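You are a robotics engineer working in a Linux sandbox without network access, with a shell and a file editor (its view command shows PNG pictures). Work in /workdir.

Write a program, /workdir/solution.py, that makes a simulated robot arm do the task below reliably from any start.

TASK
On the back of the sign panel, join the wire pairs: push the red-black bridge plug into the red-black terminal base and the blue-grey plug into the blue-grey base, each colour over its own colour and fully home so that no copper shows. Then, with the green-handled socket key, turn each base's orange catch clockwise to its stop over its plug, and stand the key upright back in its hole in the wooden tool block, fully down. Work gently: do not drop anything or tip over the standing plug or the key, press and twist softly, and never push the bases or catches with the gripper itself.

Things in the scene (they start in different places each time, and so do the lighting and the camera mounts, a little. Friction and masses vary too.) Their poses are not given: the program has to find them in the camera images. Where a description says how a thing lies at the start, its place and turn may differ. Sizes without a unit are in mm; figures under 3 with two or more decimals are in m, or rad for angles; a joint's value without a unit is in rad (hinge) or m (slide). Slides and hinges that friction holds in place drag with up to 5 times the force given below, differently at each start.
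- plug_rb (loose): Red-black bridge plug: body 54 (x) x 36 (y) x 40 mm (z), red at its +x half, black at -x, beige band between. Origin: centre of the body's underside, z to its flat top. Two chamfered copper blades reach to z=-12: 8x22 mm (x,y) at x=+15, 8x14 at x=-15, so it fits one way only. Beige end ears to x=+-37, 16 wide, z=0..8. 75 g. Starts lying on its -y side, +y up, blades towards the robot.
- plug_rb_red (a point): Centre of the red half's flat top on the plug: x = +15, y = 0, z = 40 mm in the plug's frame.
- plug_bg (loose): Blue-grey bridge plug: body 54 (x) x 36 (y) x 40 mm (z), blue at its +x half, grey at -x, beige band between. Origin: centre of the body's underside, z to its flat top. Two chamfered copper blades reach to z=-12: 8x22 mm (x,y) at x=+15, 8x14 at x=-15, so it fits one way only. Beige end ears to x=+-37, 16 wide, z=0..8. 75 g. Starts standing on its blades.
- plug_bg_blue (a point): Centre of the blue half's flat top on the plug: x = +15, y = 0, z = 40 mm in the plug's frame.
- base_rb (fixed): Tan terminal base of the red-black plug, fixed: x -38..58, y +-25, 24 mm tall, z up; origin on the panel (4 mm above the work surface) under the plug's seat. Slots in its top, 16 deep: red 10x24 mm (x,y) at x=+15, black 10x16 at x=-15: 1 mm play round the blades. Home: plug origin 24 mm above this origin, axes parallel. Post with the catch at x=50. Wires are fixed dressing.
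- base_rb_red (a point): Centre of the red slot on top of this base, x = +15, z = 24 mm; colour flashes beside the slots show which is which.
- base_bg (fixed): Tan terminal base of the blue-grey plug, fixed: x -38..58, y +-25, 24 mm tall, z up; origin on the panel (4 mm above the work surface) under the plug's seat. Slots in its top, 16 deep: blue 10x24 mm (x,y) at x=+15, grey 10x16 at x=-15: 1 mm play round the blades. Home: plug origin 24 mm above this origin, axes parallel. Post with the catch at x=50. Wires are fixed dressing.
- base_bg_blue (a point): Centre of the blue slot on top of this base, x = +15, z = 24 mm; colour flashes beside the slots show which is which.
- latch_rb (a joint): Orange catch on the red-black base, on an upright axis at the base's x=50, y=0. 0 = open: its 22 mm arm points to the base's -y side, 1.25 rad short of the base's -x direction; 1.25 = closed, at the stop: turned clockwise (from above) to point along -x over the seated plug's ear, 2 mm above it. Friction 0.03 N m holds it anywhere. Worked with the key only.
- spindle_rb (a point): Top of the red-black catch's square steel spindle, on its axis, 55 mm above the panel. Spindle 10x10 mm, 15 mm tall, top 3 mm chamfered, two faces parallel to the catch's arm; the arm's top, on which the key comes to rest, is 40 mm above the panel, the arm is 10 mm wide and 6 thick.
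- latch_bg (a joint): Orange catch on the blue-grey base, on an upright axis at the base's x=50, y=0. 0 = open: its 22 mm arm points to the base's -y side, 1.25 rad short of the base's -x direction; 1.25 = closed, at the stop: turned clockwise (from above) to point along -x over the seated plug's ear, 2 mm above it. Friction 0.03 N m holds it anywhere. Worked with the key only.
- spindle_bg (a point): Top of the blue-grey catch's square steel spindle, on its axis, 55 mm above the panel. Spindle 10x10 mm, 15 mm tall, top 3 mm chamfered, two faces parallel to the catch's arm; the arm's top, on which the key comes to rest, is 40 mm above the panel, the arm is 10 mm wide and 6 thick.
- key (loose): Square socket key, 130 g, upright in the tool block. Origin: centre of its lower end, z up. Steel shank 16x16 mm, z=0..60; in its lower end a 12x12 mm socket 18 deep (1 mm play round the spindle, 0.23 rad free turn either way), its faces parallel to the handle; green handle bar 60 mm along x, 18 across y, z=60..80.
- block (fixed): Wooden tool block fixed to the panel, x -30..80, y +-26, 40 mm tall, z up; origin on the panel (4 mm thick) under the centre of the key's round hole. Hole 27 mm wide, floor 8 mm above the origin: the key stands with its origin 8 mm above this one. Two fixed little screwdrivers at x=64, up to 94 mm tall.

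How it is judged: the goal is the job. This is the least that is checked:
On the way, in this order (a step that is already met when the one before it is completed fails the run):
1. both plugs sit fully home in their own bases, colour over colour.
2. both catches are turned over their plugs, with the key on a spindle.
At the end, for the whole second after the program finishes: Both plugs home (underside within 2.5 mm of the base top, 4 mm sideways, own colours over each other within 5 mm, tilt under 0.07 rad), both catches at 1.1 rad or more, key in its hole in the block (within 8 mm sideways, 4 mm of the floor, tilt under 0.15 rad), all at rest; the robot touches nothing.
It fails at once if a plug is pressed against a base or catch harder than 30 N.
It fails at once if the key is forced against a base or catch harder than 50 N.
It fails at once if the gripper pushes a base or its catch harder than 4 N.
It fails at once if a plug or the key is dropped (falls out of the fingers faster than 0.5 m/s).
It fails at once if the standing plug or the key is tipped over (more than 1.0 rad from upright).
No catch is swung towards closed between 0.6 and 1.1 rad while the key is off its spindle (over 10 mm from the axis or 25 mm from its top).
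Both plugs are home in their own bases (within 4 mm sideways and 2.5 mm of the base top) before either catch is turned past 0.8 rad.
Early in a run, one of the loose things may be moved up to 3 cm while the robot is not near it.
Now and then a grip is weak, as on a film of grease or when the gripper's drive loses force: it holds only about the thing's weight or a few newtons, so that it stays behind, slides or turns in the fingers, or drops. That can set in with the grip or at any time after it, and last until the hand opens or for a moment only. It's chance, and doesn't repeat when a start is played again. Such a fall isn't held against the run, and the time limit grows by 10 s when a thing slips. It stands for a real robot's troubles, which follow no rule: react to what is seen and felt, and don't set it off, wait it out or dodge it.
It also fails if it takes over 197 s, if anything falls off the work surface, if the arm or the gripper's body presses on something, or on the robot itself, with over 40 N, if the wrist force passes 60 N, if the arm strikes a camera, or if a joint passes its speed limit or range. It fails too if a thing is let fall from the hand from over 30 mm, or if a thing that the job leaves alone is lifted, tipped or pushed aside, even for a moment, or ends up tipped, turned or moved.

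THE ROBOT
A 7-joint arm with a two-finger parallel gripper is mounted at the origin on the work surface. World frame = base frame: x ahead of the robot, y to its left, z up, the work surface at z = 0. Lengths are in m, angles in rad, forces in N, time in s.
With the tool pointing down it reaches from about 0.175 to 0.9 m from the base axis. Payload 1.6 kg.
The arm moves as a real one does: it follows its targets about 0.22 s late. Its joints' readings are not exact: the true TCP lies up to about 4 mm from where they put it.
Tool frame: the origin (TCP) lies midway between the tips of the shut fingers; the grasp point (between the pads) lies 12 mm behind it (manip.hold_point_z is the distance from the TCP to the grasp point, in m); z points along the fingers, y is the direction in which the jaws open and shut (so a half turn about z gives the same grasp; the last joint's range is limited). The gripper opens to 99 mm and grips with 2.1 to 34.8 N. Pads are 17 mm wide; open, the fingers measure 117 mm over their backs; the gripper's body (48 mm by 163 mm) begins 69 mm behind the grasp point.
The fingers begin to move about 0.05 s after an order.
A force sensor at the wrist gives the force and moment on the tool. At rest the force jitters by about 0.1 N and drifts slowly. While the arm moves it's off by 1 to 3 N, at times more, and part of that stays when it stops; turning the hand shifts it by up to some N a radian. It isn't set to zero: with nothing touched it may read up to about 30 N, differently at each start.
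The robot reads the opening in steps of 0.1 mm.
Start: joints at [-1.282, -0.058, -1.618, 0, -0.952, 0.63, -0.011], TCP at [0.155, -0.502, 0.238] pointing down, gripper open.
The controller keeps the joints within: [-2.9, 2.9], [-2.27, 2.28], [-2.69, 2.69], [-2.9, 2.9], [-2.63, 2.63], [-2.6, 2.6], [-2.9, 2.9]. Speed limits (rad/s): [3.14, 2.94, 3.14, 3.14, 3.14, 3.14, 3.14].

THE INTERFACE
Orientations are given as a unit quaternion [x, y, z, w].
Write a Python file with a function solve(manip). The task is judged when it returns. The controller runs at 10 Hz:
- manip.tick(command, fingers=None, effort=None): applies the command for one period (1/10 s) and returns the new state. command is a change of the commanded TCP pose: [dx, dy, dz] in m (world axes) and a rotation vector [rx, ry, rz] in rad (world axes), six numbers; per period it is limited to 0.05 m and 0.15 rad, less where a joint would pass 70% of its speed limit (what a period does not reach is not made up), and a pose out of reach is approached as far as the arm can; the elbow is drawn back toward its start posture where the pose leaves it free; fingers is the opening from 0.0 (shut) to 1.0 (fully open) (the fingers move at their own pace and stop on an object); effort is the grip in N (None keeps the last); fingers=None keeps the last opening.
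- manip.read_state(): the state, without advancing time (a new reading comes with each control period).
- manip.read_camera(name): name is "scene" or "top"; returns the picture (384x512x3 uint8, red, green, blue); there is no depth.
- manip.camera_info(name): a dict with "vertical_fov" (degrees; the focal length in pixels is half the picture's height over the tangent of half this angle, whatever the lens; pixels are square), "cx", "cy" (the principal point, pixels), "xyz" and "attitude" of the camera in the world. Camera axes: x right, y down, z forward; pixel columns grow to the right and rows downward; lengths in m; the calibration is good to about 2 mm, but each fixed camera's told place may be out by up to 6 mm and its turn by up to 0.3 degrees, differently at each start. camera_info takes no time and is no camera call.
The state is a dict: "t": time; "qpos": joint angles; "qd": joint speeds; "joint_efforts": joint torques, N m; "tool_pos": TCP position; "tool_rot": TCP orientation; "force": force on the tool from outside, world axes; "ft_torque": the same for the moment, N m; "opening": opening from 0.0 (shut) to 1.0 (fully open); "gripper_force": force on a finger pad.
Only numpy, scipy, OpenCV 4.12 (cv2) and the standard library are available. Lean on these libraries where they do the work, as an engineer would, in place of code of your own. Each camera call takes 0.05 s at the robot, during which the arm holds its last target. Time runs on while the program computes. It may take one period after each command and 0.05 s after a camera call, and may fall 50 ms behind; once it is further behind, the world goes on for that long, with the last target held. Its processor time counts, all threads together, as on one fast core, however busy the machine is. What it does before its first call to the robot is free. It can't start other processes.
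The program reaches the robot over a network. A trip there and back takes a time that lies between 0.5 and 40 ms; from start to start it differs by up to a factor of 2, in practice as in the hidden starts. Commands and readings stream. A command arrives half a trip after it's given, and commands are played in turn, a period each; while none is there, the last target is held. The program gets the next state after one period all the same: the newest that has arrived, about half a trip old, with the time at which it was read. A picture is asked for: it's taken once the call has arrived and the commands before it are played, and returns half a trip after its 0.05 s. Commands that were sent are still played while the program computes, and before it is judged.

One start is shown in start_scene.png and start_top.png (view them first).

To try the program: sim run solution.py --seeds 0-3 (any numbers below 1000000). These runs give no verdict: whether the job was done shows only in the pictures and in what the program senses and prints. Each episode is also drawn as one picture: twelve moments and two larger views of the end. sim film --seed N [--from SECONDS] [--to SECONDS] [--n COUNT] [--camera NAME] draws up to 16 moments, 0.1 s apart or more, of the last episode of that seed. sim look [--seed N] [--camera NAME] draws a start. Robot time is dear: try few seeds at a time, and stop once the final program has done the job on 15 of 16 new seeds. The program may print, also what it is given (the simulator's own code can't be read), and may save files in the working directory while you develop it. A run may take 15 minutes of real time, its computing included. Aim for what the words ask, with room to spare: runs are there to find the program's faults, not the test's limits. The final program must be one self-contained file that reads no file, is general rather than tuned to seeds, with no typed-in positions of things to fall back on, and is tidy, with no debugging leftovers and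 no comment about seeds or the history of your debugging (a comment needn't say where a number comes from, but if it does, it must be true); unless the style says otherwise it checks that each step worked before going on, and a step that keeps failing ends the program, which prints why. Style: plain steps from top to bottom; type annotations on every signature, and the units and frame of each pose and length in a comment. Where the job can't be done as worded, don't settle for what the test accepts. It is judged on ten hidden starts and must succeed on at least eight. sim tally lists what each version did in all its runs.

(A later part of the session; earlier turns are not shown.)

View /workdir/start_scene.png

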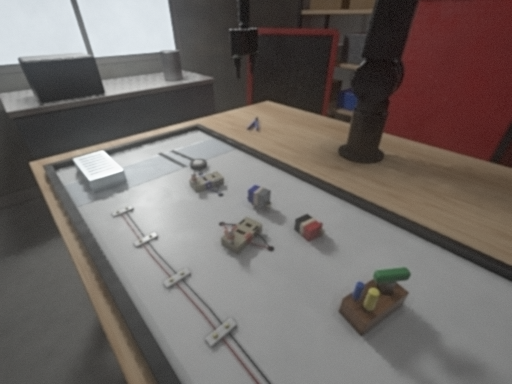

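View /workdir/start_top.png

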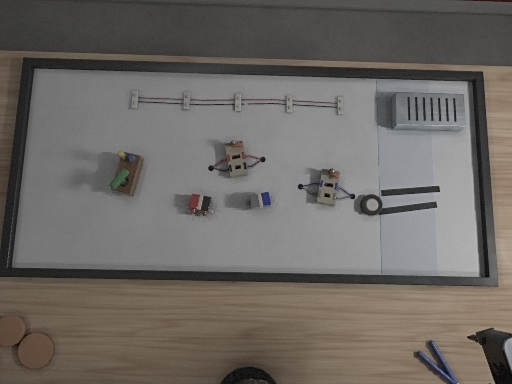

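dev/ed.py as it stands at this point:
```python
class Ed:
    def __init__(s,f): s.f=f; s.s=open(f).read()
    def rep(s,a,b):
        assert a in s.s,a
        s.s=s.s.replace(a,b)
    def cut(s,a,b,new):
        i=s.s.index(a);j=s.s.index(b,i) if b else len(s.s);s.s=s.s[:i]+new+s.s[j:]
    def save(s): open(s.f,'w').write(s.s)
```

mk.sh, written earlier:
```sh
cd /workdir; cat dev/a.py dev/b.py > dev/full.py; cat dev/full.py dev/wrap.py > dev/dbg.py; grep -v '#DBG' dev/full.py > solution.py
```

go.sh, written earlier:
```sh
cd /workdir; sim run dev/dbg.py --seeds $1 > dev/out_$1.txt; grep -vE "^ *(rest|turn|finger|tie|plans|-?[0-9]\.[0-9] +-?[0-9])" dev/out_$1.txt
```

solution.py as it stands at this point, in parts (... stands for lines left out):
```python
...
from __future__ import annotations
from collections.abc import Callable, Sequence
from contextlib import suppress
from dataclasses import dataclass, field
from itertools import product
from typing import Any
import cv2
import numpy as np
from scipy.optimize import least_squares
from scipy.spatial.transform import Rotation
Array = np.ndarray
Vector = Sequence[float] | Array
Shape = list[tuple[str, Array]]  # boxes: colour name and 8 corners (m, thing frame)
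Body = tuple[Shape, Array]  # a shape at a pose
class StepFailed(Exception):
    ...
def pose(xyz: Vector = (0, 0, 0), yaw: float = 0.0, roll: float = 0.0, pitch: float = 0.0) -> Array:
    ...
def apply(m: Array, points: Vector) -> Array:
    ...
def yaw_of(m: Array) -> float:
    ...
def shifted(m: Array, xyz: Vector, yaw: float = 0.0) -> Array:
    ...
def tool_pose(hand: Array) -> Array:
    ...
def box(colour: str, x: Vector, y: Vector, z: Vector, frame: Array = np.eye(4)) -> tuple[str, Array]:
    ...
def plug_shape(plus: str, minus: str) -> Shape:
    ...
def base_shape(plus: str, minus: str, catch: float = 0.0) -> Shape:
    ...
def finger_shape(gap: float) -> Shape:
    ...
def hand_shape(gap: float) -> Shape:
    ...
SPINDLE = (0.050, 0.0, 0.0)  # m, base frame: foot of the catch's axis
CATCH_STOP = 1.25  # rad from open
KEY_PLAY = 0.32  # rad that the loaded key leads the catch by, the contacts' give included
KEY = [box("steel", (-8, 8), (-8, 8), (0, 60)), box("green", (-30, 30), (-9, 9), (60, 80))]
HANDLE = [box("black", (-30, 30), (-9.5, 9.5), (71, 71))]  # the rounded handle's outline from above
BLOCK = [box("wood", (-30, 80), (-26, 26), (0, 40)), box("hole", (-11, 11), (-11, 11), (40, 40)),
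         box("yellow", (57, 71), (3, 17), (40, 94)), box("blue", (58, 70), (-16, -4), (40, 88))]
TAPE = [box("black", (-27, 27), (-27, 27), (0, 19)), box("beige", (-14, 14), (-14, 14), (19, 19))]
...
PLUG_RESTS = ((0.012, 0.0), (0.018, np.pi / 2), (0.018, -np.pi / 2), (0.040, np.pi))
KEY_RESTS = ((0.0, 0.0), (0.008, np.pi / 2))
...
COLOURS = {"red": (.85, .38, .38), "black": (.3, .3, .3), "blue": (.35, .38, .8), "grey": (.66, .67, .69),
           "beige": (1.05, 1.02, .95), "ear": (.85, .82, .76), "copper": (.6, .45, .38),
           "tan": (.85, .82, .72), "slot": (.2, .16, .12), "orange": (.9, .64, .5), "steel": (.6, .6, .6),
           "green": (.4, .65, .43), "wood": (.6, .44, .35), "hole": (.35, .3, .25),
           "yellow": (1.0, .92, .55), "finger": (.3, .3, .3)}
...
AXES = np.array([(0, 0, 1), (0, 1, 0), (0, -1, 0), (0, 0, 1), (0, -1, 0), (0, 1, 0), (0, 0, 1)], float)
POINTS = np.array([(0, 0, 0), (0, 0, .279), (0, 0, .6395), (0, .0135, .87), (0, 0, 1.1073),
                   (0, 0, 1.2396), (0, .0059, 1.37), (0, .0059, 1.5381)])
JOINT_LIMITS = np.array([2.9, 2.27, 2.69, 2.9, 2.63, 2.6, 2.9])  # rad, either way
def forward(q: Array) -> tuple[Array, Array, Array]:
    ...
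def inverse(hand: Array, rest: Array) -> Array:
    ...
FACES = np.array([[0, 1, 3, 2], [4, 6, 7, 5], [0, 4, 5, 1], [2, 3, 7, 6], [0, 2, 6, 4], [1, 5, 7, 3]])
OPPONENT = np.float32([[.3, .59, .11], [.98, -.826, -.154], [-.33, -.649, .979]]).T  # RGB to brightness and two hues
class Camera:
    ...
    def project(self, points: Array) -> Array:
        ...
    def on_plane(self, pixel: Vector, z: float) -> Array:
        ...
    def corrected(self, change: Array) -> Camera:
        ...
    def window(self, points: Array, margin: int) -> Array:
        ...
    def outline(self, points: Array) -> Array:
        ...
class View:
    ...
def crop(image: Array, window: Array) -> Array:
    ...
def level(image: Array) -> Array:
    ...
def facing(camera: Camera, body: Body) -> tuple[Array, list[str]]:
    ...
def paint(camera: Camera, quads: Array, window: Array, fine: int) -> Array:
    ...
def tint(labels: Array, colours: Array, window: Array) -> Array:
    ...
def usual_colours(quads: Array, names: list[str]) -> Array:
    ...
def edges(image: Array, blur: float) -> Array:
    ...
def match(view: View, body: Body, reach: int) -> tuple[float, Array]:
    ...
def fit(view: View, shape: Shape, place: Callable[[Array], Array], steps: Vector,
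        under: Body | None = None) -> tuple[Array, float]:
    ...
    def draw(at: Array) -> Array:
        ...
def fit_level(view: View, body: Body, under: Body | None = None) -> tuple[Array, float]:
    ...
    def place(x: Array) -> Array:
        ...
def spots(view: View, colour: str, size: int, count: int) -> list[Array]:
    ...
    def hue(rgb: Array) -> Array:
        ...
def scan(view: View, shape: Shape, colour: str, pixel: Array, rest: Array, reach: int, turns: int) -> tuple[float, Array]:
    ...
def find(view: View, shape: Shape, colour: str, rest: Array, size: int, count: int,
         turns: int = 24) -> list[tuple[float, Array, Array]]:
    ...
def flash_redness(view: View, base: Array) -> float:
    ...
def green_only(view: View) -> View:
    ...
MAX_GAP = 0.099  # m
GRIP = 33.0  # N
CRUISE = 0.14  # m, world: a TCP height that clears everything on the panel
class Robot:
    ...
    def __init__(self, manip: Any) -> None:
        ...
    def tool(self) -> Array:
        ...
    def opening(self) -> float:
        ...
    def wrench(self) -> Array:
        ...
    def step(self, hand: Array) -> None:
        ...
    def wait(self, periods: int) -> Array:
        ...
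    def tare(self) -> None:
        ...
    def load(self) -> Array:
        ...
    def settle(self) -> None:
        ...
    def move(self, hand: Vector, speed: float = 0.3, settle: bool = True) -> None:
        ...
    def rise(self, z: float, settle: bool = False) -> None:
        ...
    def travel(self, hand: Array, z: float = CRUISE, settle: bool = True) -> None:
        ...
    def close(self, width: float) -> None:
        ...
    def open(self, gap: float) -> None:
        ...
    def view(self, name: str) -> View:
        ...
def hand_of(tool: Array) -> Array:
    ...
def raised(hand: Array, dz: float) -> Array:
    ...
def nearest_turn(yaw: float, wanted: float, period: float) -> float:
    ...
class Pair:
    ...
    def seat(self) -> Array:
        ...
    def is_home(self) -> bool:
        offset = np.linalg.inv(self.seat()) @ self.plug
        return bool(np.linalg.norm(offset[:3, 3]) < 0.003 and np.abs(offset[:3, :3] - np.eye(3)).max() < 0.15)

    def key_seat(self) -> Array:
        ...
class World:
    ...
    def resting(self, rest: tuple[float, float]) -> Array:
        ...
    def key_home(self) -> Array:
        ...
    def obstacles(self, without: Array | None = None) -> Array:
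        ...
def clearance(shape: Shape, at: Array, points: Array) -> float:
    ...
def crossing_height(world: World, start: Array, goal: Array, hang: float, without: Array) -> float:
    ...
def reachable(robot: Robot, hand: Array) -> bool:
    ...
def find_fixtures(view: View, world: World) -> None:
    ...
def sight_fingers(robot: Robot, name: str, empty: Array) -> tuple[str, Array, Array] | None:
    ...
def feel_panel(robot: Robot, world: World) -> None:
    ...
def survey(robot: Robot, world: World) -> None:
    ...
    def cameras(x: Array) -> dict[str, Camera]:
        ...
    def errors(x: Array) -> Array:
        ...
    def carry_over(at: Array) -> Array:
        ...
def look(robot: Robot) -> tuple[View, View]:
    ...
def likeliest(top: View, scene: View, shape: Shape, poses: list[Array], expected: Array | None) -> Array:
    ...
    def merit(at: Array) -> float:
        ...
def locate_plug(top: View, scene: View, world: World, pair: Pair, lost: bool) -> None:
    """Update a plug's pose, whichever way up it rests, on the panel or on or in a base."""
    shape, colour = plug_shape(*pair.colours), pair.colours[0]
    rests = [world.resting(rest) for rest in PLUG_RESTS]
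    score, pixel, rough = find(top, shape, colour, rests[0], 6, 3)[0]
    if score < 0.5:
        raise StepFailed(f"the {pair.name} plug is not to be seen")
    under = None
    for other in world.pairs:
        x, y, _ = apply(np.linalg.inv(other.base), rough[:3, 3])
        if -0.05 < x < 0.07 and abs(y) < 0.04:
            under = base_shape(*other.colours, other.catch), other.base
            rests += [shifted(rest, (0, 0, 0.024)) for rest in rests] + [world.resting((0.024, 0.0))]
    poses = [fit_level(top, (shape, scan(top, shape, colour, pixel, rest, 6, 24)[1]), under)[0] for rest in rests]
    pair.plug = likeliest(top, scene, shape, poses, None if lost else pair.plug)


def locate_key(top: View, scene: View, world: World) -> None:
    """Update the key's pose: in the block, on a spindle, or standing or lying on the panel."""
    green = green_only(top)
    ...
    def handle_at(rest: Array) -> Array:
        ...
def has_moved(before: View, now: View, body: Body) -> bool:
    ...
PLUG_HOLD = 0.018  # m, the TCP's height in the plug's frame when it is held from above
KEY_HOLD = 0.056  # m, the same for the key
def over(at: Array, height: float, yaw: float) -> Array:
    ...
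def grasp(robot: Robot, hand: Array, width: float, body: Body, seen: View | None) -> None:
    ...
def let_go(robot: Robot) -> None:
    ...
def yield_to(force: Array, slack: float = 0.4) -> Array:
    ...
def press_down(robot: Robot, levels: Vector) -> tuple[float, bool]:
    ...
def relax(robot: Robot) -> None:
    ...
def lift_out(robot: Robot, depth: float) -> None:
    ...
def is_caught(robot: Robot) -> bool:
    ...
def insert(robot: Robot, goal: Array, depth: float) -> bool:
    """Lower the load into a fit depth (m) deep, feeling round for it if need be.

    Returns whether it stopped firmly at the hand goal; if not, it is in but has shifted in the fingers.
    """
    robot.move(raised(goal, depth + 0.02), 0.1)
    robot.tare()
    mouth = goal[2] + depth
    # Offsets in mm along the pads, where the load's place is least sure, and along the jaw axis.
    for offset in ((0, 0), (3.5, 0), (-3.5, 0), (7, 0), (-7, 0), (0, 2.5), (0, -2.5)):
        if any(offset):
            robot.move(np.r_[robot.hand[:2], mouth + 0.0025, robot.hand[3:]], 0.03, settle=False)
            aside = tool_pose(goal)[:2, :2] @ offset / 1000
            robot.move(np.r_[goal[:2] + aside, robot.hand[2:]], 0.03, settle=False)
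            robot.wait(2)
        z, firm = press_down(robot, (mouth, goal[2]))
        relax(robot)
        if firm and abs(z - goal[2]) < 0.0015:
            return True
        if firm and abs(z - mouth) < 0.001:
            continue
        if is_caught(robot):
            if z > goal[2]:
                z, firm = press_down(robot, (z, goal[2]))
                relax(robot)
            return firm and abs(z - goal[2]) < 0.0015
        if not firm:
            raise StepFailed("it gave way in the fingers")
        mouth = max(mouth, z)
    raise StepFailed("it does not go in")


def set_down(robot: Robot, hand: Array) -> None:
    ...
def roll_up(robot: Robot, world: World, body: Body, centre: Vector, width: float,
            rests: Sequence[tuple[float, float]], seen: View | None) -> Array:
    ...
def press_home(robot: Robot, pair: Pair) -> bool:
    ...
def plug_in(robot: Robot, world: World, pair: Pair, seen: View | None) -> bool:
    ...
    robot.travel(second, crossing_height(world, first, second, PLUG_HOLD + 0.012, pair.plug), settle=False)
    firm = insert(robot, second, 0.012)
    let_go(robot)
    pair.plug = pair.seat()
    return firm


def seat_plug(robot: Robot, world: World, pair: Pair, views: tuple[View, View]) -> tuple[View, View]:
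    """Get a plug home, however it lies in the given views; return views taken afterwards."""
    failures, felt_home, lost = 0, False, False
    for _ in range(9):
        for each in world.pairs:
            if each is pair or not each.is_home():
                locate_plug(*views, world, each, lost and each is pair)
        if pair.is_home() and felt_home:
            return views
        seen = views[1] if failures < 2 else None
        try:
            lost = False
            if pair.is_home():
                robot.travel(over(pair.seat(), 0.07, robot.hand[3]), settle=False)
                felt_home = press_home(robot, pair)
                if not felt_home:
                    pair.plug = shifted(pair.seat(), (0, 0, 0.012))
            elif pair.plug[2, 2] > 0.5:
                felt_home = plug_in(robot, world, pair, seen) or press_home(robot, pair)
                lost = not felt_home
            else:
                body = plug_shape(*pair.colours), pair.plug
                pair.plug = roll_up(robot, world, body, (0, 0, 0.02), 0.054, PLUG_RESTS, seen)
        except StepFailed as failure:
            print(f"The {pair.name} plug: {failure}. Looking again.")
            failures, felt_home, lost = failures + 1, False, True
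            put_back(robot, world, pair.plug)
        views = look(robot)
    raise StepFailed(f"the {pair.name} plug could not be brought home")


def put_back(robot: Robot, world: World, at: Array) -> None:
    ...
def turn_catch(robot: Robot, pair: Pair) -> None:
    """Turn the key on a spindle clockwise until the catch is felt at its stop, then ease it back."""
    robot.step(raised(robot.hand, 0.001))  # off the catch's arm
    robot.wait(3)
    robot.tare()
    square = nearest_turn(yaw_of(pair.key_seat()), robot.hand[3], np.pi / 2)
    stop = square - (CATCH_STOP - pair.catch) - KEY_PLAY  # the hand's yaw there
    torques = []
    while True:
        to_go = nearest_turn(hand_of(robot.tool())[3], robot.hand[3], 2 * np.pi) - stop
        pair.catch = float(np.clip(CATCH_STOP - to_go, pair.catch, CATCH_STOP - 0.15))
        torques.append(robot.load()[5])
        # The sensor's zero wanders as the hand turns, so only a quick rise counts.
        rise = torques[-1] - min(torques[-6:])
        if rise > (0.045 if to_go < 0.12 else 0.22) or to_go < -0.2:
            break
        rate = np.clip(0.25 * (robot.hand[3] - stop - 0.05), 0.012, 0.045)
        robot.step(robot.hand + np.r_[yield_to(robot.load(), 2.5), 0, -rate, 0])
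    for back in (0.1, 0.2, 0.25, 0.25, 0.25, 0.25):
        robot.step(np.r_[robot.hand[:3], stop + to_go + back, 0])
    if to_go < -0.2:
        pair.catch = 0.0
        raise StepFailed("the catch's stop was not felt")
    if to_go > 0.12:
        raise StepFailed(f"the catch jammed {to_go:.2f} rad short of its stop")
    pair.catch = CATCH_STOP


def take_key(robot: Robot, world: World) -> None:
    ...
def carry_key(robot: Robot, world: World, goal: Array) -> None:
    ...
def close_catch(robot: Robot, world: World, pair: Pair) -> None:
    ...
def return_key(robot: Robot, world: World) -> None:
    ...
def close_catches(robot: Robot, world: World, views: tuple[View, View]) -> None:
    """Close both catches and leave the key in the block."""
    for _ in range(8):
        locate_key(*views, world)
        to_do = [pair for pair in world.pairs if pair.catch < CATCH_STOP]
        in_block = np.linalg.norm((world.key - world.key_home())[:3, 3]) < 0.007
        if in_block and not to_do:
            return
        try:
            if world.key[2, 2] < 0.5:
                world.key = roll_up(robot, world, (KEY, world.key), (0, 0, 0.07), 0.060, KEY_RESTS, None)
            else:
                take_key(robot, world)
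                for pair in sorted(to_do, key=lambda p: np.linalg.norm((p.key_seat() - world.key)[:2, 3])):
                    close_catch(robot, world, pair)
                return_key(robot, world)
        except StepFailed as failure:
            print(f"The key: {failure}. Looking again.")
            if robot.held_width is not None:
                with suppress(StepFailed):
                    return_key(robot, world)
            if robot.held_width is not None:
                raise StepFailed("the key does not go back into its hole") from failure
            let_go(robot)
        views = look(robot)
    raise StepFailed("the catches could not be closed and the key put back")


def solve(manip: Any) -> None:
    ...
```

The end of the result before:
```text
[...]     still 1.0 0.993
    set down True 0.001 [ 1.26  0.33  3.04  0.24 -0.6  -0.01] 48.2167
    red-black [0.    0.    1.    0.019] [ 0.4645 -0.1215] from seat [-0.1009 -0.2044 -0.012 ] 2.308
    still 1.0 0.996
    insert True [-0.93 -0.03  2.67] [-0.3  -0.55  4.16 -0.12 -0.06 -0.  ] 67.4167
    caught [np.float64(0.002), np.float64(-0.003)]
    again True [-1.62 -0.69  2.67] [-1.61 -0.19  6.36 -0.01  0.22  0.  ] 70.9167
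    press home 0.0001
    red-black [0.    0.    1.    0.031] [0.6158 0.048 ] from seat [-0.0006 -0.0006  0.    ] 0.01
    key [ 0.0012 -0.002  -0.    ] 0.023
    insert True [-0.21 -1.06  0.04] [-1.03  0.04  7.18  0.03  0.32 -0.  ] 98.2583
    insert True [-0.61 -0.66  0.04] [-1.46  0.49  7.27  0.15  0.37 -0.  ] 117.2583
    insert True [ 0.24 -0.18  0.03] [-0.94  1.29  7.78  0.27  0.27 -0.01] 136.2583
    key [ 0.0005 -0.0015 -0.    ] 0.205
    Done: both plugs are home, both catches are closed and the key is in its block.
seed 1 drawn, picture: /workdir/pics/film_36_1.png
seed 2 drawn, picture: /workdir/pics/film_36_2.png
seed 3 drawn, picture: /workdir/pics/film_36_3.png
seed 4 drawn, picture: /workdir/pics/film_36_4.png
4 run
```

```bash
cd /workdir; cat > dev/t7.py <<'E'
import sys;sys.path.insert(0,'dev')
from full import *
import pickle
o=[]
for tag,i,t in(('124944',1,71),('124813',0,40),('124363',1,75)):
    log,pics,keep,ci=pickle.load(open(f'data/run_{tag}.pkl','rb'));c=Camera(**keep['cams']['top'])
    im=[p[2] for p in pics if p[0]=='top' and p[1]['t']>t][0];v=View(c,level(im),np.zeros((384,512),np.uint8))
    col=[('blue','grey'),('red','black')][i];b=keep['bases'][i];seat=b@pose((0,0,.024));sh=plug_shape(*col);U=(base_shape(*col),b)
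    s,a0=scan(v,sh,col[0],spots(v,col[0],6,1)[0],pose((0,0,seat[2,3])),6,24)
    for nm,a in(('scan',a0),('seat',seat)):
      for u in(U,None):
        r,q=fit_level(v,(sh,a),u);print(nm,u is None,((a-seat)[:2,3]*1e3).round(1),((r-seat)[:2,3]*1e3).round(1),round(q,2))
    p=c.project(seat[:3,3]).astype(int);w=np.r_[p-22,44,44];z=np.uint8(np.clip(cv2.resize(crop(im,w),None,fx=14,fy=14,interpolation=cv2.INTER_CUBIC)*1.4,0,255))
    for q in facing(c,(sh[:5],seat))[0]: cv2.polylines(z,[np.int32((c.project(apply(seat,q))-w[:2]+.5)*14)],True,(255,255,0))
    o.append(z)
cv2.imwrite('dev/z.png',np.hstack(o)[...,::-1])
E
python3 dev/t7.py; grep -A75 -m1 "turn 1.5" dev/out_1-4.txt | cut -c1-90 | awk 'NR%2' | head -30; grep -B6 -E "insert|key \[" dev/out_1-4.txt | grep turn | cut -c1-90
```

View /workdir/dev/z.png

```text
scan False [-3.  -5.6] [-0.6 -3.1] 0.66
scan True [-3.  -5.6] [-1.2 -4.8] 0.61
seat False [0. 0.] [0.6 0.9] 0.8
seat True [0. 0.] [0.5 0.8] 0.69
scan False [-3.6 -4.4] [-0.9 -3.2] 0.72
scan True [-3.6 -4.4] [-1.4 -4.6] 0.66
seat False [0. 0.] [0.2 0.5] 0.78
seat True [0. 0.] [0. 0.] 0.68
scan False [-2.9 -3.8] [-0.7 -0.4] 0.82
scan True [-2.9 -3.8] [-1.6 -3.3] 0.68
seat False [0. 0.] [-0.7 -0.4] 0.82
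seat True [0. 0.] [-0.7 -0.3] 0.72
    turn 1.57 1.57 [-0.22   0.084 -0.102  0.006  0.015  0.001] 17.8
    turn 1.48 1.557 [-0.389  0.474  0.348  0.069  0.043  0.001] 17.8
    turn 1.39 1.491 [-1.085  0.643  0.381  0.102  0.135 -0.002] 17.8
    turn 1.3 1.405 [-1.295  0.479 -0.077  0.048  0.233 -0.014] 17.8
    turn 1.21 1.316 [-0.306  0.764  0.477  0.069  0.024 -0.009] 17.8
    turn 1.12 1.226 [ 0.349  0.118  0.333  0.046 -0.12  -0.023] 17.8
    turn 1.03 1.136 [ 0.731 -1.522  0.21  -0.328 -0.14  -0.027] 17.8
    turn 0.94 1.046 [ 0.33  -1.803  0.475 -0.415 -0.11  -0.025] 17.8
    turn 0.85 0.956 [ 0.178 -2.504 -0.079 -0.468 -0.063 -0.036] 17.8
    turn 0.76 0.866 [ 0.037 -1.546  0.721 -0.511 -0.014 -0.062] 17.8
    turn 0.67 0.776 [ 0.179 -2.74  -0.462 -0.568  0.066 -0.077] 17.8
    turn 0.58 0.687 [-0.215 -3.219  0.621 -0.613  0.151 -0.092] 17.8
    turn 0.49 0.597 [-1.074 -2.538  0.09  -0.653  0.224 -0.114] 17.8
    turn 0.4 0.507 [-1.745 -2.567  0.507 -0.686  0.271 -0.129] 17.8
    turn 0.31 0.417 [-0.701 -2.624  1.147 -0.717  0.303 -0.155] 17.8
    turn 0.22 0.327 [-0.902 -3.47   0.692 -0.745  0.334 -0.173] 17.8
    turn 0.146 0.238 [-1.27  -2.637  0.81  -0.691  0.368 -0.191] 17.8
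    turn 0.104 0.164 [-0.985 -2.959  1.23  -0.611  0.372 -0.21 ] 17.8
    turn 0.078 0.115 [-1.727 -2.821  1.608 -0.565  0.449 -0.224] 17.8
    turn 0.054 0.084 [-2.828 -2.407  1.315 -0.635  0.514 -0.227] 17.8
    turn 0.03 0.059 [-2.657 -3.418  1.999 -0.655  0.637 -0.227] 17.8
    turn 0.006 0.035 [-2.119 -2.879  2.711 -0.638  0.645 -0.221] 17.8
    turn -0.018 0.011 [-2.338 -2.605  3.15  -0.591  0.628 -0.183] 17.8
    turn 1.57 1.57 [-0.044  0.045  0.18   0.008  0.025  0.001] 17.8
    turn 1.48 1.557 [-0.59   0.158  0.184  0.076  0.08   0.004] 17.8
    turn 1.39 1.491 [-1.034  1.028  1.082  0.098  0.204 -0.016] 17.8
    turn 1.3 1.405 [-0.008  0.83   1.455  0.048 -0.024 -0.021] 17.8
    turn 1.21 1.316 [ 0.68  -0.641  0.804 -0.019 -0.183 -0.029] 17.8
    turn 1.12 1.226 [ 0.48  -0.937  0.859 -0.239 -0.184 -0.036] 17.8
    turn 1.03 1.137 [ 0.415 -1.933 -0.078 -0.275 -0.114  0.046] 17.8
    turn 0.042 0.071 [-2.209 -3.347  1.797 -0.652  0.587 -0.233] 17.8
    turn 0.03 0.059 [-2.657 -3.418  1.999 -0.655  0.637 -0.227] 17.8
    turn 0.018 0.047 [-2.33  -2.974  2.28  -0.653  0.653 -0.24 ] 17.8
    turn 0.006 0.035 [-2.119 -2.879  2.711 -0.638  0.645 -0.221] 17.8
    turn -0.006 0.023 [-2.433 -2.602  3.074 -0.616  0.643 -0.2  ] 17.8
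    turn -0.018 0.011 [-2.338 -2.605  3.15  -0.591  0.628 -0.183] 17.8
    turn -0.006 0.022 [-3.535 -2.034  5.08  -0.468  0.899 -0.172] 17.8
    turn -0.018 0.01 [-3.743 -2.152  4.775 -0.483  0.919 -0.179] 17.8
    turn -0.03 -0.001 [-3.856 -2.415  4.705 -0.499  0.928 -0.158] 17.8
    turn -0.042 -0.013 [-3.705 -2.35   4.568 -0.496  0.893 -0.153] 17.8
    turn -0.054 -0.025 [-3.714 -2.279  4.755 -0.494  0.873 -0.135] 17.8
    turn -0.066 -0.037 [-3.669 -2.248  4.68  -0.463  0.85  -0.097] 17.8
    turn 0.018 0.046 [-4.044 -1.966  1.41  -0.35   0.855 -0.113] 17.8
    turn 0.006 0.034 [-4.529 -1.428  1.619 -0.375  0.947 -0.116] 17.8
    turn -0.006 0.022 [-4.5   -1.907  1.808 -0.338  0.986 -0.112] 17.8
    turn -0.018 0.011 [-4.652 -1.165  2.224 -0.304  1.029 -0.105] 17.8
    turn -0.03 -0.001 [-4.837 -1.702  3.749 -0.312  1.086 -0.089] 17.8
    turn -0.042 -0.013 [-4.751 -1.176  3.298 -0.28   1.027 -0.062] 17.8
    turn -0.042 -0.013 [-0.76  -3.711 -2.009 -0.714  0.124 -0.04 ] 17.8
    turn -0.054 -0.025 [-0.278 -2.771 -2.076 -0.592  0.111 -0.047] 17.8
    turn -0.066 -0.037 [-0.382 -2.484 -2.464 -0.472  0.07  -0.041] 17.8
    turn -0.078 -0.049 [-0.556 -1.766 -2.53  -0.366  0.063 -0.028] 17.8
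    turn -0.09 -0.061 [-0.224 -1.882 -2.485 -0.294  0.055 -0.019] 17.8
    turn -0.102 -0.073 [-0.198 -1.544 -2.859 -0.21   0.031  0.005] 17.8
```

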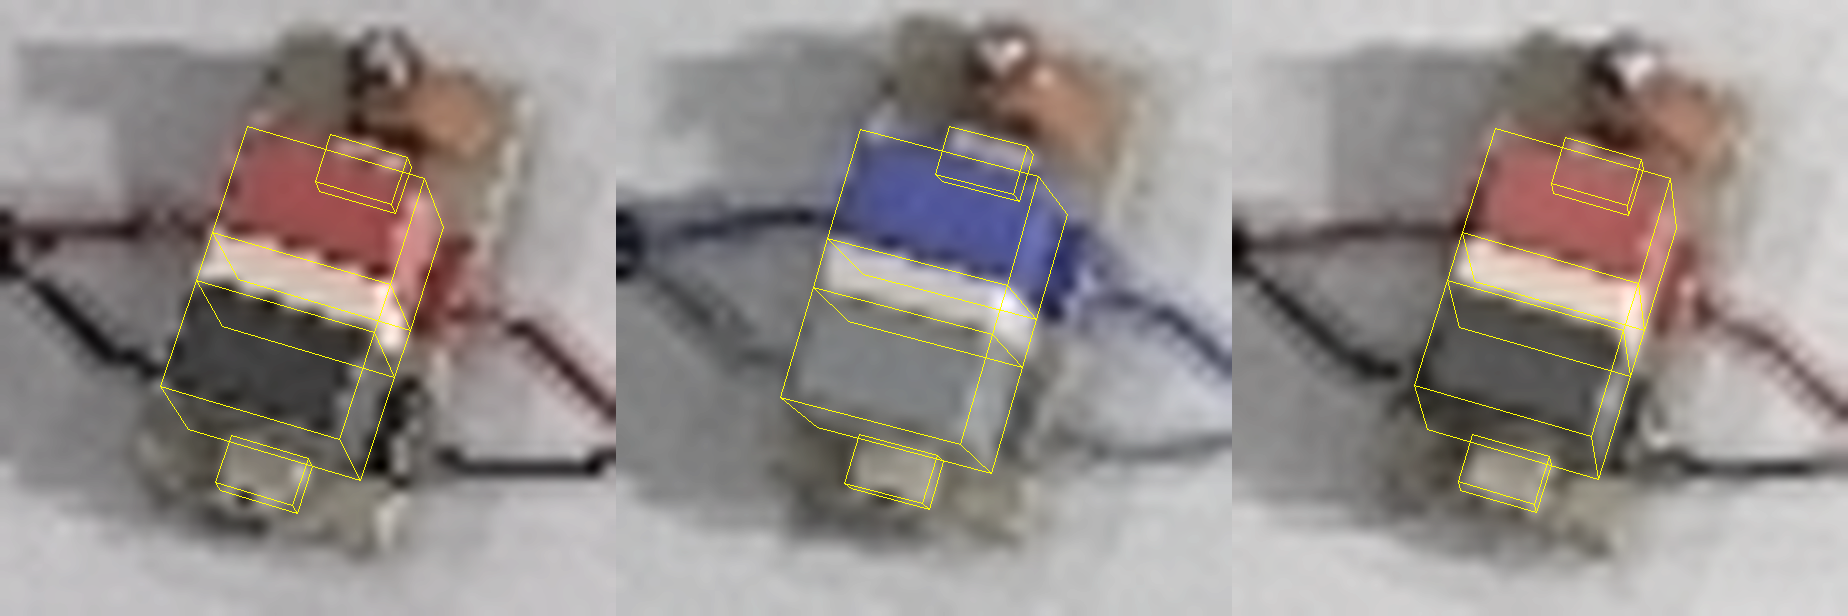

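```bash
cd /workdir; python3 - <<'E'
import sys;sys.path.insert(0,'dev')
from ed import Ed
e=Ed('dev/b.py')
e.cut("    poses = [fit_level(top, (shape, scan","    print(pair.name",'''    poses = [fit_level(top, (shape, scan(top, shape, colour, pixel, rest, 6, 24)[1]), under)[0] for rest in rests]
    at = likeliest(top, scene, shape, poses, None if lost else pair.plug)
    # A bright side face can pass for part of the top, so the fit is tried from all round.
    starts = [shifted(at, (x, y, 0)) for x, y in ((0, 0), (0.004, 0), (-0.004, 0), (0, 0.004), (0, -0.004))]
    print('  multi', [(((f[0] - at)[:2, 3] * 1000).round(1).tolist(), round(float(f[1]), 2)) for f in (fit_level(top, (shape, start), under) for start in starts[:0])])  #DBG
    pair.plug, _ = max((fit_level(top, (shape, start), under) for start in starts), key=lambda result: result[1])
''')
e.rep("    print('  multi', [(((f[0] - at)[:2, 3] * 1000).round(1).tolist(), round(float(f[1]), 2)) for f in (fit_level(top, (shape, start), under) for start in starts[:0])])  #DBG\n","    print('  rest first fit', at[:2, 3].round(4))  #DBG\n")
e.rep("np.linalg.norm(offset[:3, 3]) < 0.003","np.linalg.norm(offset[:3, 3]) < 0.005")
e.rep('''        if firm and abs(z - goal[2]) < 0.0015:
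            return True
''','''        if firm and z < goal[2] + 0.006:
            return abs(z - goal[2]) < 0.0015
''')
e.rep("yield_to(robot.load(), 2.5)","yield_to(robot.load(), 2.0)")
e.cut("def seat_plug","        if pair.is_home() and felt_home",'''def seat_plug(robot: Robot, world: World, pair: Pair, views: tuple[View, View]) -> tuple[View, View]:
    """Get a plug home, however it lies in the given views; return views taken afterwards."""
    failures, felt_home, lost = 0, False, False
    for _ in range(9):
        locate_plug(*views, world, pair, lost)
''')
e.rep('''        views = look(robot)
        for pair in world.pairs:
''','''        views = look(robot)
        locate_plug(*views, world, world.pairs[1], False)  # to keep clear of it meanwhile
        for pair in world.pairs:
''')
e.save()
E
cat > dev/fin.py <<'E'
import sys,re;sys.path.insert(0,'dev')
from full import *
import pickle
txt=''.join(open(f).read() for f in sys.argv[1:]);o=[]
for seed,tag in zip(re.findall(r'^seed (\d+):',txt,re.M),re.findall(r'TAG (\d+)',txt)):
    try: log,pics,keep,ci=pickle.load(open(f'data/run_{tag}.pkl','rb'))
    except Exception: continue
    C={k:Camera(**v) for k,v in keep['cams'].items()};last={n:im for n,s,im in pics};row=[]
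    g=(np.arange(200)-100+.5)/1700;X,Y=np.meshgrid(g,-g)
    for b in keep['bases']:
        p=np.float32(C['top'].project(apply(b,np.stack([X+.015,Y,X*0+.04],-1))));row.append(cv2.remap(last['top'],p[...,0],p[...,1],cv2.INTER_CUBIC))
    for b in keep['bases']+[keep['block']]:
        p=np.clip(C['scene'].project(apply(b,(0.01,0,.04))).astype(int),25,(486,358));row.append(cv2.resize(crop(last['scene'],np.r_[p-25,50,50]),(200,200),interpolation=cv2.INTER_CUBIC))
    z=np.uint8(np.clip(np.hstack(row)*1.4,0,255));cv2.putText(z,seed,(3,20),0,.7,(255,255,0),2);o.append(z)
o+=[o[0]*0]*(len(o)%2)
cv2.imwrite('dev/z.png',np.vstack([np.hstack(o[i:i+2]) for i in range(0,len(o),2)])[...,::-1])
E
sh dev/mk.sh; sh dev/go.sh 2,3,5,6 || true; python3 dev/fin.py dev/out_2,3,5,6.txt
```

View /workdir/dev/z.png

```text
seed 2: ran (133.94 s, 8.09 s of it while the program computed)
  peaks (forces smoothed over 0.04 s; joint_speed as a share of its limit): {'wrist_N': 6.78, 'joint_speed': 0.5}
  printed:
    TAG 124944
    calib 0.00679896832852225 [ 0.3 -0.3  0.2 -0.2  0.2  1.3 -0.   0.8  0.3  0.  -0.2 -0.2 -0.1 -1.4
    red-black [0.    1.    0.    0.025] [ 0.4765 -0.0309] from seat [-0.0741 -0.2221 -0.006 ] 1.965
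    blue-grey [0.    0.    1.    0.019] [0.4523 0.1406] from seat [-0.2644  0.2575 -0.012 ] 2.166
    still 1.0 0.995
    insert True [-0.34 -0.03  0.05] [-1.25  1.03  7.11  0.1   0.32 -0.01] 33.1167
    blue-grey [0.    0.    1.    0.031] [ 0.6338 -0.1805] from seat [-0.0002  0.     -0.    ] -0.017
    red-black [0.    1.    0.    0.025] [ 0.476  -0.0314] from seat [-0.0745 -0.2227 -0.006 ] 1.98
    roll 0.0132 [ 0.494 -0.029  0.022  0.138 -0.785] [ 0.496 -0.027  0.037  0.661  0.785] 36.8167
    still 1.0 0.998
    set down True 0.0001 [ 0.33 -0.24  4.    0.24 -0.5  -0.05] 51.525
    red-black [0.    0.    1.    0.019] [ 0.491  -0.0272] from seat [-0.0612 -0.2147 -0.012 ] 2.517
    still 1.0 0.999
    insert True [-0.37 -0.05 -0.11] [-1.72 -0.84  8.05 -0.03  0.33 -0.  ] 71.45
    red-black [0.    0.    1.    0.031] [0.6074 0.1637] from seat [-0.0002  0.0004 -0.    ] -0.017
    key [ 0.0007 -0.002  -0.    ] 2.519
    insert True [ 0.11 -0.12  0.02] [-1.56  0.35  7.51  0.1   0.37 -0.01] 93.05
    insert True [0.13 0.01 0.02] [-1.44 -0.01  7.55  0.01  0.34 -0.  ] 109.75
    insert True [ 0.24 -0.27  0.03] [-0.97  0.39  6.85  0.18  0.28 -0.  ] 129.05
    key [-0.0001 -0.0014 -0.    ] 2.985
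    Done: both plugs are home, both catches are closed and the key is in its block.
seed 3: ran (140.39 s, 8.24 s of it while the program computed)
  peaks (forces smoothed over 0.04 s; joint_speed as a share of its limit): {'wrist_N': 7.44, 'joint_speed': 0.53}
  printed:
    TAG 124813
    calib 0.006827458500963564 [ 0.7  0.8 -0.1 -0.8 -0.8  0.8 -0.3  1.5  0.3  0.6  0.2 -0.5  0.2 -1.2
    red-black [0.    1.    0.    0.025] [0.4608 0.0334] from seat [-0.165  0.131 -0.006] 1.53
    blue-grey [0.    0.    1.    0.019] [ 0.4342 -0.0276] from seat [-0.0565 -0.2508 -0.012 ] 2.258
    still 1.0 0.997
    insert True [-0.38 -0.12  0.01] [-0.89 -0.93  7.25 -0.31  0.24 -0.  ] 33.0333
    blue-grey [0.    0.    1.    0.031] [0.5482 0.2029] from seat [0.0003 0.     0.    ] -0.026
    red-black [0.    1.    0.    0.025] [0.4607 0.0337] from seat [-0.165   0.1314 -0.006 ] 1.521
    roll 0.0134 [ 0.479  0.034  0.022  0.034 -0.785] [ 0.481  0.033  0.037 -0.489  0.785] 36.2333
    still 1.0 0.997
    set down True 0.0013 [ 1.17 -0.09  3.6  -0.17 -0.64  0.06] 51.2167
    red-black [0.    0.    1.    0.019] [0.477  0.0347] from seat [-0.1487  0.131  -0.012 ] 1.022
    still 1.0 0.998
    insert True [-0.46 -0.24 -0.17] [-0.61  0.11  5.86  0.13  0.22  0.  ] 69.4417
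    red-black [0.    0.    1.    0.031] [ 0.6359 -0.0833] from seat [-0.0003  0.0001  0.    ] -0.012
    key [ 0.0004 -0.0002 -0.    ] 2.074
    insert True [-1.17 -1.61 -0.01] [-1.52  0.21  7.56 -0.01  0.37 -0.  ] 92.8
    insert True [-1.16 -0.57 11.99] [-1.42 -0.38  6.96 -0.03  0.36 -0.02] 108.0
    caught [np.float64(0.0025), np.float64(-0.0045000000000000005)]
    again True [-2.31 -1.59  0.  ] [-0.97  0.01  5.77  0.03  0.27 -0.01] 114.2
    insert True [ 0.09 -0.08 -0.1 ] [-1.24 -1.24  7.99 -0.22  0.28  0.  ] 135.5
    key [ 0.0013 -0.0016 -0.    ] 2.636
    Done: both plugs are home, both catches are closed and the key is in its block.
seed 5: stopped at 217.01 s: out of time (217.01 s, 9.18 s of it while the program computed)
  peaks (forces smoothed over 0.04 s; joint_speed as a share of its limit): {'wrist_N': 7.11, 'joint_speed': 0.47}
  printed:
    TAG 123232
    calib 0.006798152468799782 [ 0.5 -0.1 -0.2 -0.  -0.3  0.2 -0.4  0.7 -0.   0.2  0.1 -0.2  0.2 -0.2
    red-black [0.    1.    0.    0.025] [0.4465 0.0249] from seat [-0.1228  0.0292 -0.006 ] 1.654
    blue-grey [0.    0.    1.    0.019] [ 0.4727 -0.1399] from seat [-0.0346 -0.3852 -0.012 ] 3.183
    still 1.0 0.991
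    insert False [-0.11 -0.33 -5.73] [ 0.57  0.47  1.72  0.1  -0.04 -0.  ] 34.5583
    caught [np.float64(0.003), np.float64(-0.0025)]
    press home 0.0001
    blue-grey [0.    0.    1.    0.031] [0.6293 0.2148] from seat [ 0.0007  0.0008 -0.    ] 0.005
    red-black [0.    1.    0.    0.025] [0.4467 0.0249] from seat [-0.1227  0.0293 -0.006 ] 1.649
    roll 0.0133 [ 0.465  0.024  0.022 -0.066 -0.785] [ 0.467  0.022  0.037 -0.589  0.785] 46.9583
    still 1.0 0.995
    The red-black plug: it slipped in the fingers. Looking again.
    red-black [0.    1.    0.    0.025] [0.4467 0.0245] from seat [-0.1226  0.0289 -0.006 ] 1.644
    roll 0.0133 [ 0.465  0.023  0.022 -0.071 -0.785] [ 0.467  0.022  0.037 -0.594  0.785] 57.575
    still 1.0 0.996
    set down True 0.0014 [ 1.09 -0.23  3.64 -0.28 -0.62  0.03] 70.725
    red-black [0.    0.    1.    0.019] [0.4636 0.023 ] from seat [-0.1057  0.0298 -0.012 ] 1.125
    still 1.0 0.997
    insert True [-0.3  -0.19 -0.16] [-0.6   0.11  6.18 -0.    0.21  0.  ] 88.9583
    red-black [0.    0.    1.    0.031] [ 0.5641 -0.0218] from seat [ 0.0003 -0.0001 -0.    ] 0.012
    key [-0.0004  0.0003 -0.    ] 0.499
    insert True [-0.4   0.58  0.05] [-0.89 -0.3   6.12 -0.04  0.26 -0.01] 110.45
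    insert True [ 0.19 -0.1   0.05] [-1.28 -0.17  7.59 -0.04  0.3  -0.01] 125.65
    The key: the catch jammed 1.22 rad short of its stop. Looking again.
    insert True [ 0.53 -0.05  0.03] [-0.74 -0.72  6.93 -0.22  0.27  0.  ] 141.05
    key [ 0.0005 -0.0008 -0.    ] 0.059
    insert True [0.24 0.02 0.03] [-1.25  0.15  7.63 -0.04  0.31 -0.  ] 160.4333
    The key: the catch jammed 1.15 rad short of its stop. Looking again.
    insert True [0.25 0.11 0.01] [-0.61 -1.19  7.33 -0.29  0.23  0.01] 175.8333
    key [-0.0001 -0.0008 -0.    ] 0.063
    insert True [ 0.3  -0.27  0.04] [-0.79  0.18  6.84  0.01  0.19 -0.  ] 195.2667
    The key: the catch jammed 1.12 rad short of its stop. Looking again.
    insert True [0.23 0.06 0.  ] [-0.92 -1.17  7.67 -0.31  0.21  0.  ] 210.7667
    key [-0.0004 -0.0008 -0.    ] 0.064
seed 6: ran (138.44 s, 8.69 s of it while the program computed)
  peaks (forces smoothed over 0.04 s; joint_speed as a share of its limit): {'wrist_N': 7.36, 'joint_speed': 0.51}
  printed:
    TAG 123466
    calib 0.0067996461660954945 [ 0.4  0.4  0.1 -0.4 -0.2  0.4 -0.   0.7 -0.  -0.1 -0.  -0.4  0.1 -0.4
    red-black [0.    1.    0.    0.025] [ 0.5487 -0.1228] from seat [-0.0808 -0.202  -0.006 ] 1.026
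    blue-grey [0.    0.    1.    0.019] [ 0.5193 -0.0289] from seat [-0.1399 -0.0149 -0.012 ] 1.098
    still 1.0 0.997
    insert True [-0.21 -0.11  0.09] [-1.46  0.06  5.71  0.09  0.29  0.01] 30.6917
    blue-grey [0.    0.    1.    0.031] [ 0.6604 -0.0294] from seat [ 0.0005 -0.0003 -0.    ] -0.0
    red-black [0.    1.    0.    0.025] [ 0.5488 -0.1227] from seat [-0.0808 -0.2019 -0.006 ] 1.022
    roll 0.0138 [ 0.563 -0.133  0.022 -0.613 -0.785] [ 0.566 -0.135  0.037 -0.613  0.785] 34.0917
    still 1.0 0.999
    set down True 0.0012 [ 1.12 -0.7   4.54 -0.45 -0.74  0.01] 49.7167
    red-black [0.    0.    1.    0.019] [ 0.5614 -0.1307] from seat [-0.0677 -0.2091 -0.012 ] 1.03
    still 1.0 0.999
    insert True [-0.48 -0.22  0.09] [-0.92 -0.3   5.59 -0.02  0.24  0.01] 68.3083
    red-black [0.    0.    1.    0.031] [0.6426 0.0726] from seat [ 0.0002 -0.0009 -0.    ] -0.006
    key [ 0.0004 -0.0002 -0.    ] 2.826
    insert True [ 0.21 -0.1  14.29] [-0.95  0.31  8.72  0.03  0.29 -0.  ] 90.075
    insert True [-2.18 -2.8   0.05] [-0.98 -0.03  6.14 -0.    0.29  0.01] 95.975
    insert True [-0.22 -0.83 -0.17] [-1.07  0.06  6.71  0.01  0.27 -0.  ] 113.475
    insert True [ 0.19  0.11 -0.14] [-0.9  -0.69  6.79 -0.23  0.2   0.01] 133.675
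    key [ 0.0016 -0.0009 -0.    ] 0.148
    Done: both plugs are home, both catches are closed and the key is in its block.
seed 2 drawn, picture: /workdir/pics/film_40_2.png
seed 3 drawn, picture: /workdir/pics/film_40_3.png
seed 5 drawn, picture: /workdir/pics/film_40_5.png
seed 6 drawn, picture: /workdir/pics/film_40_6.png
4 run
```

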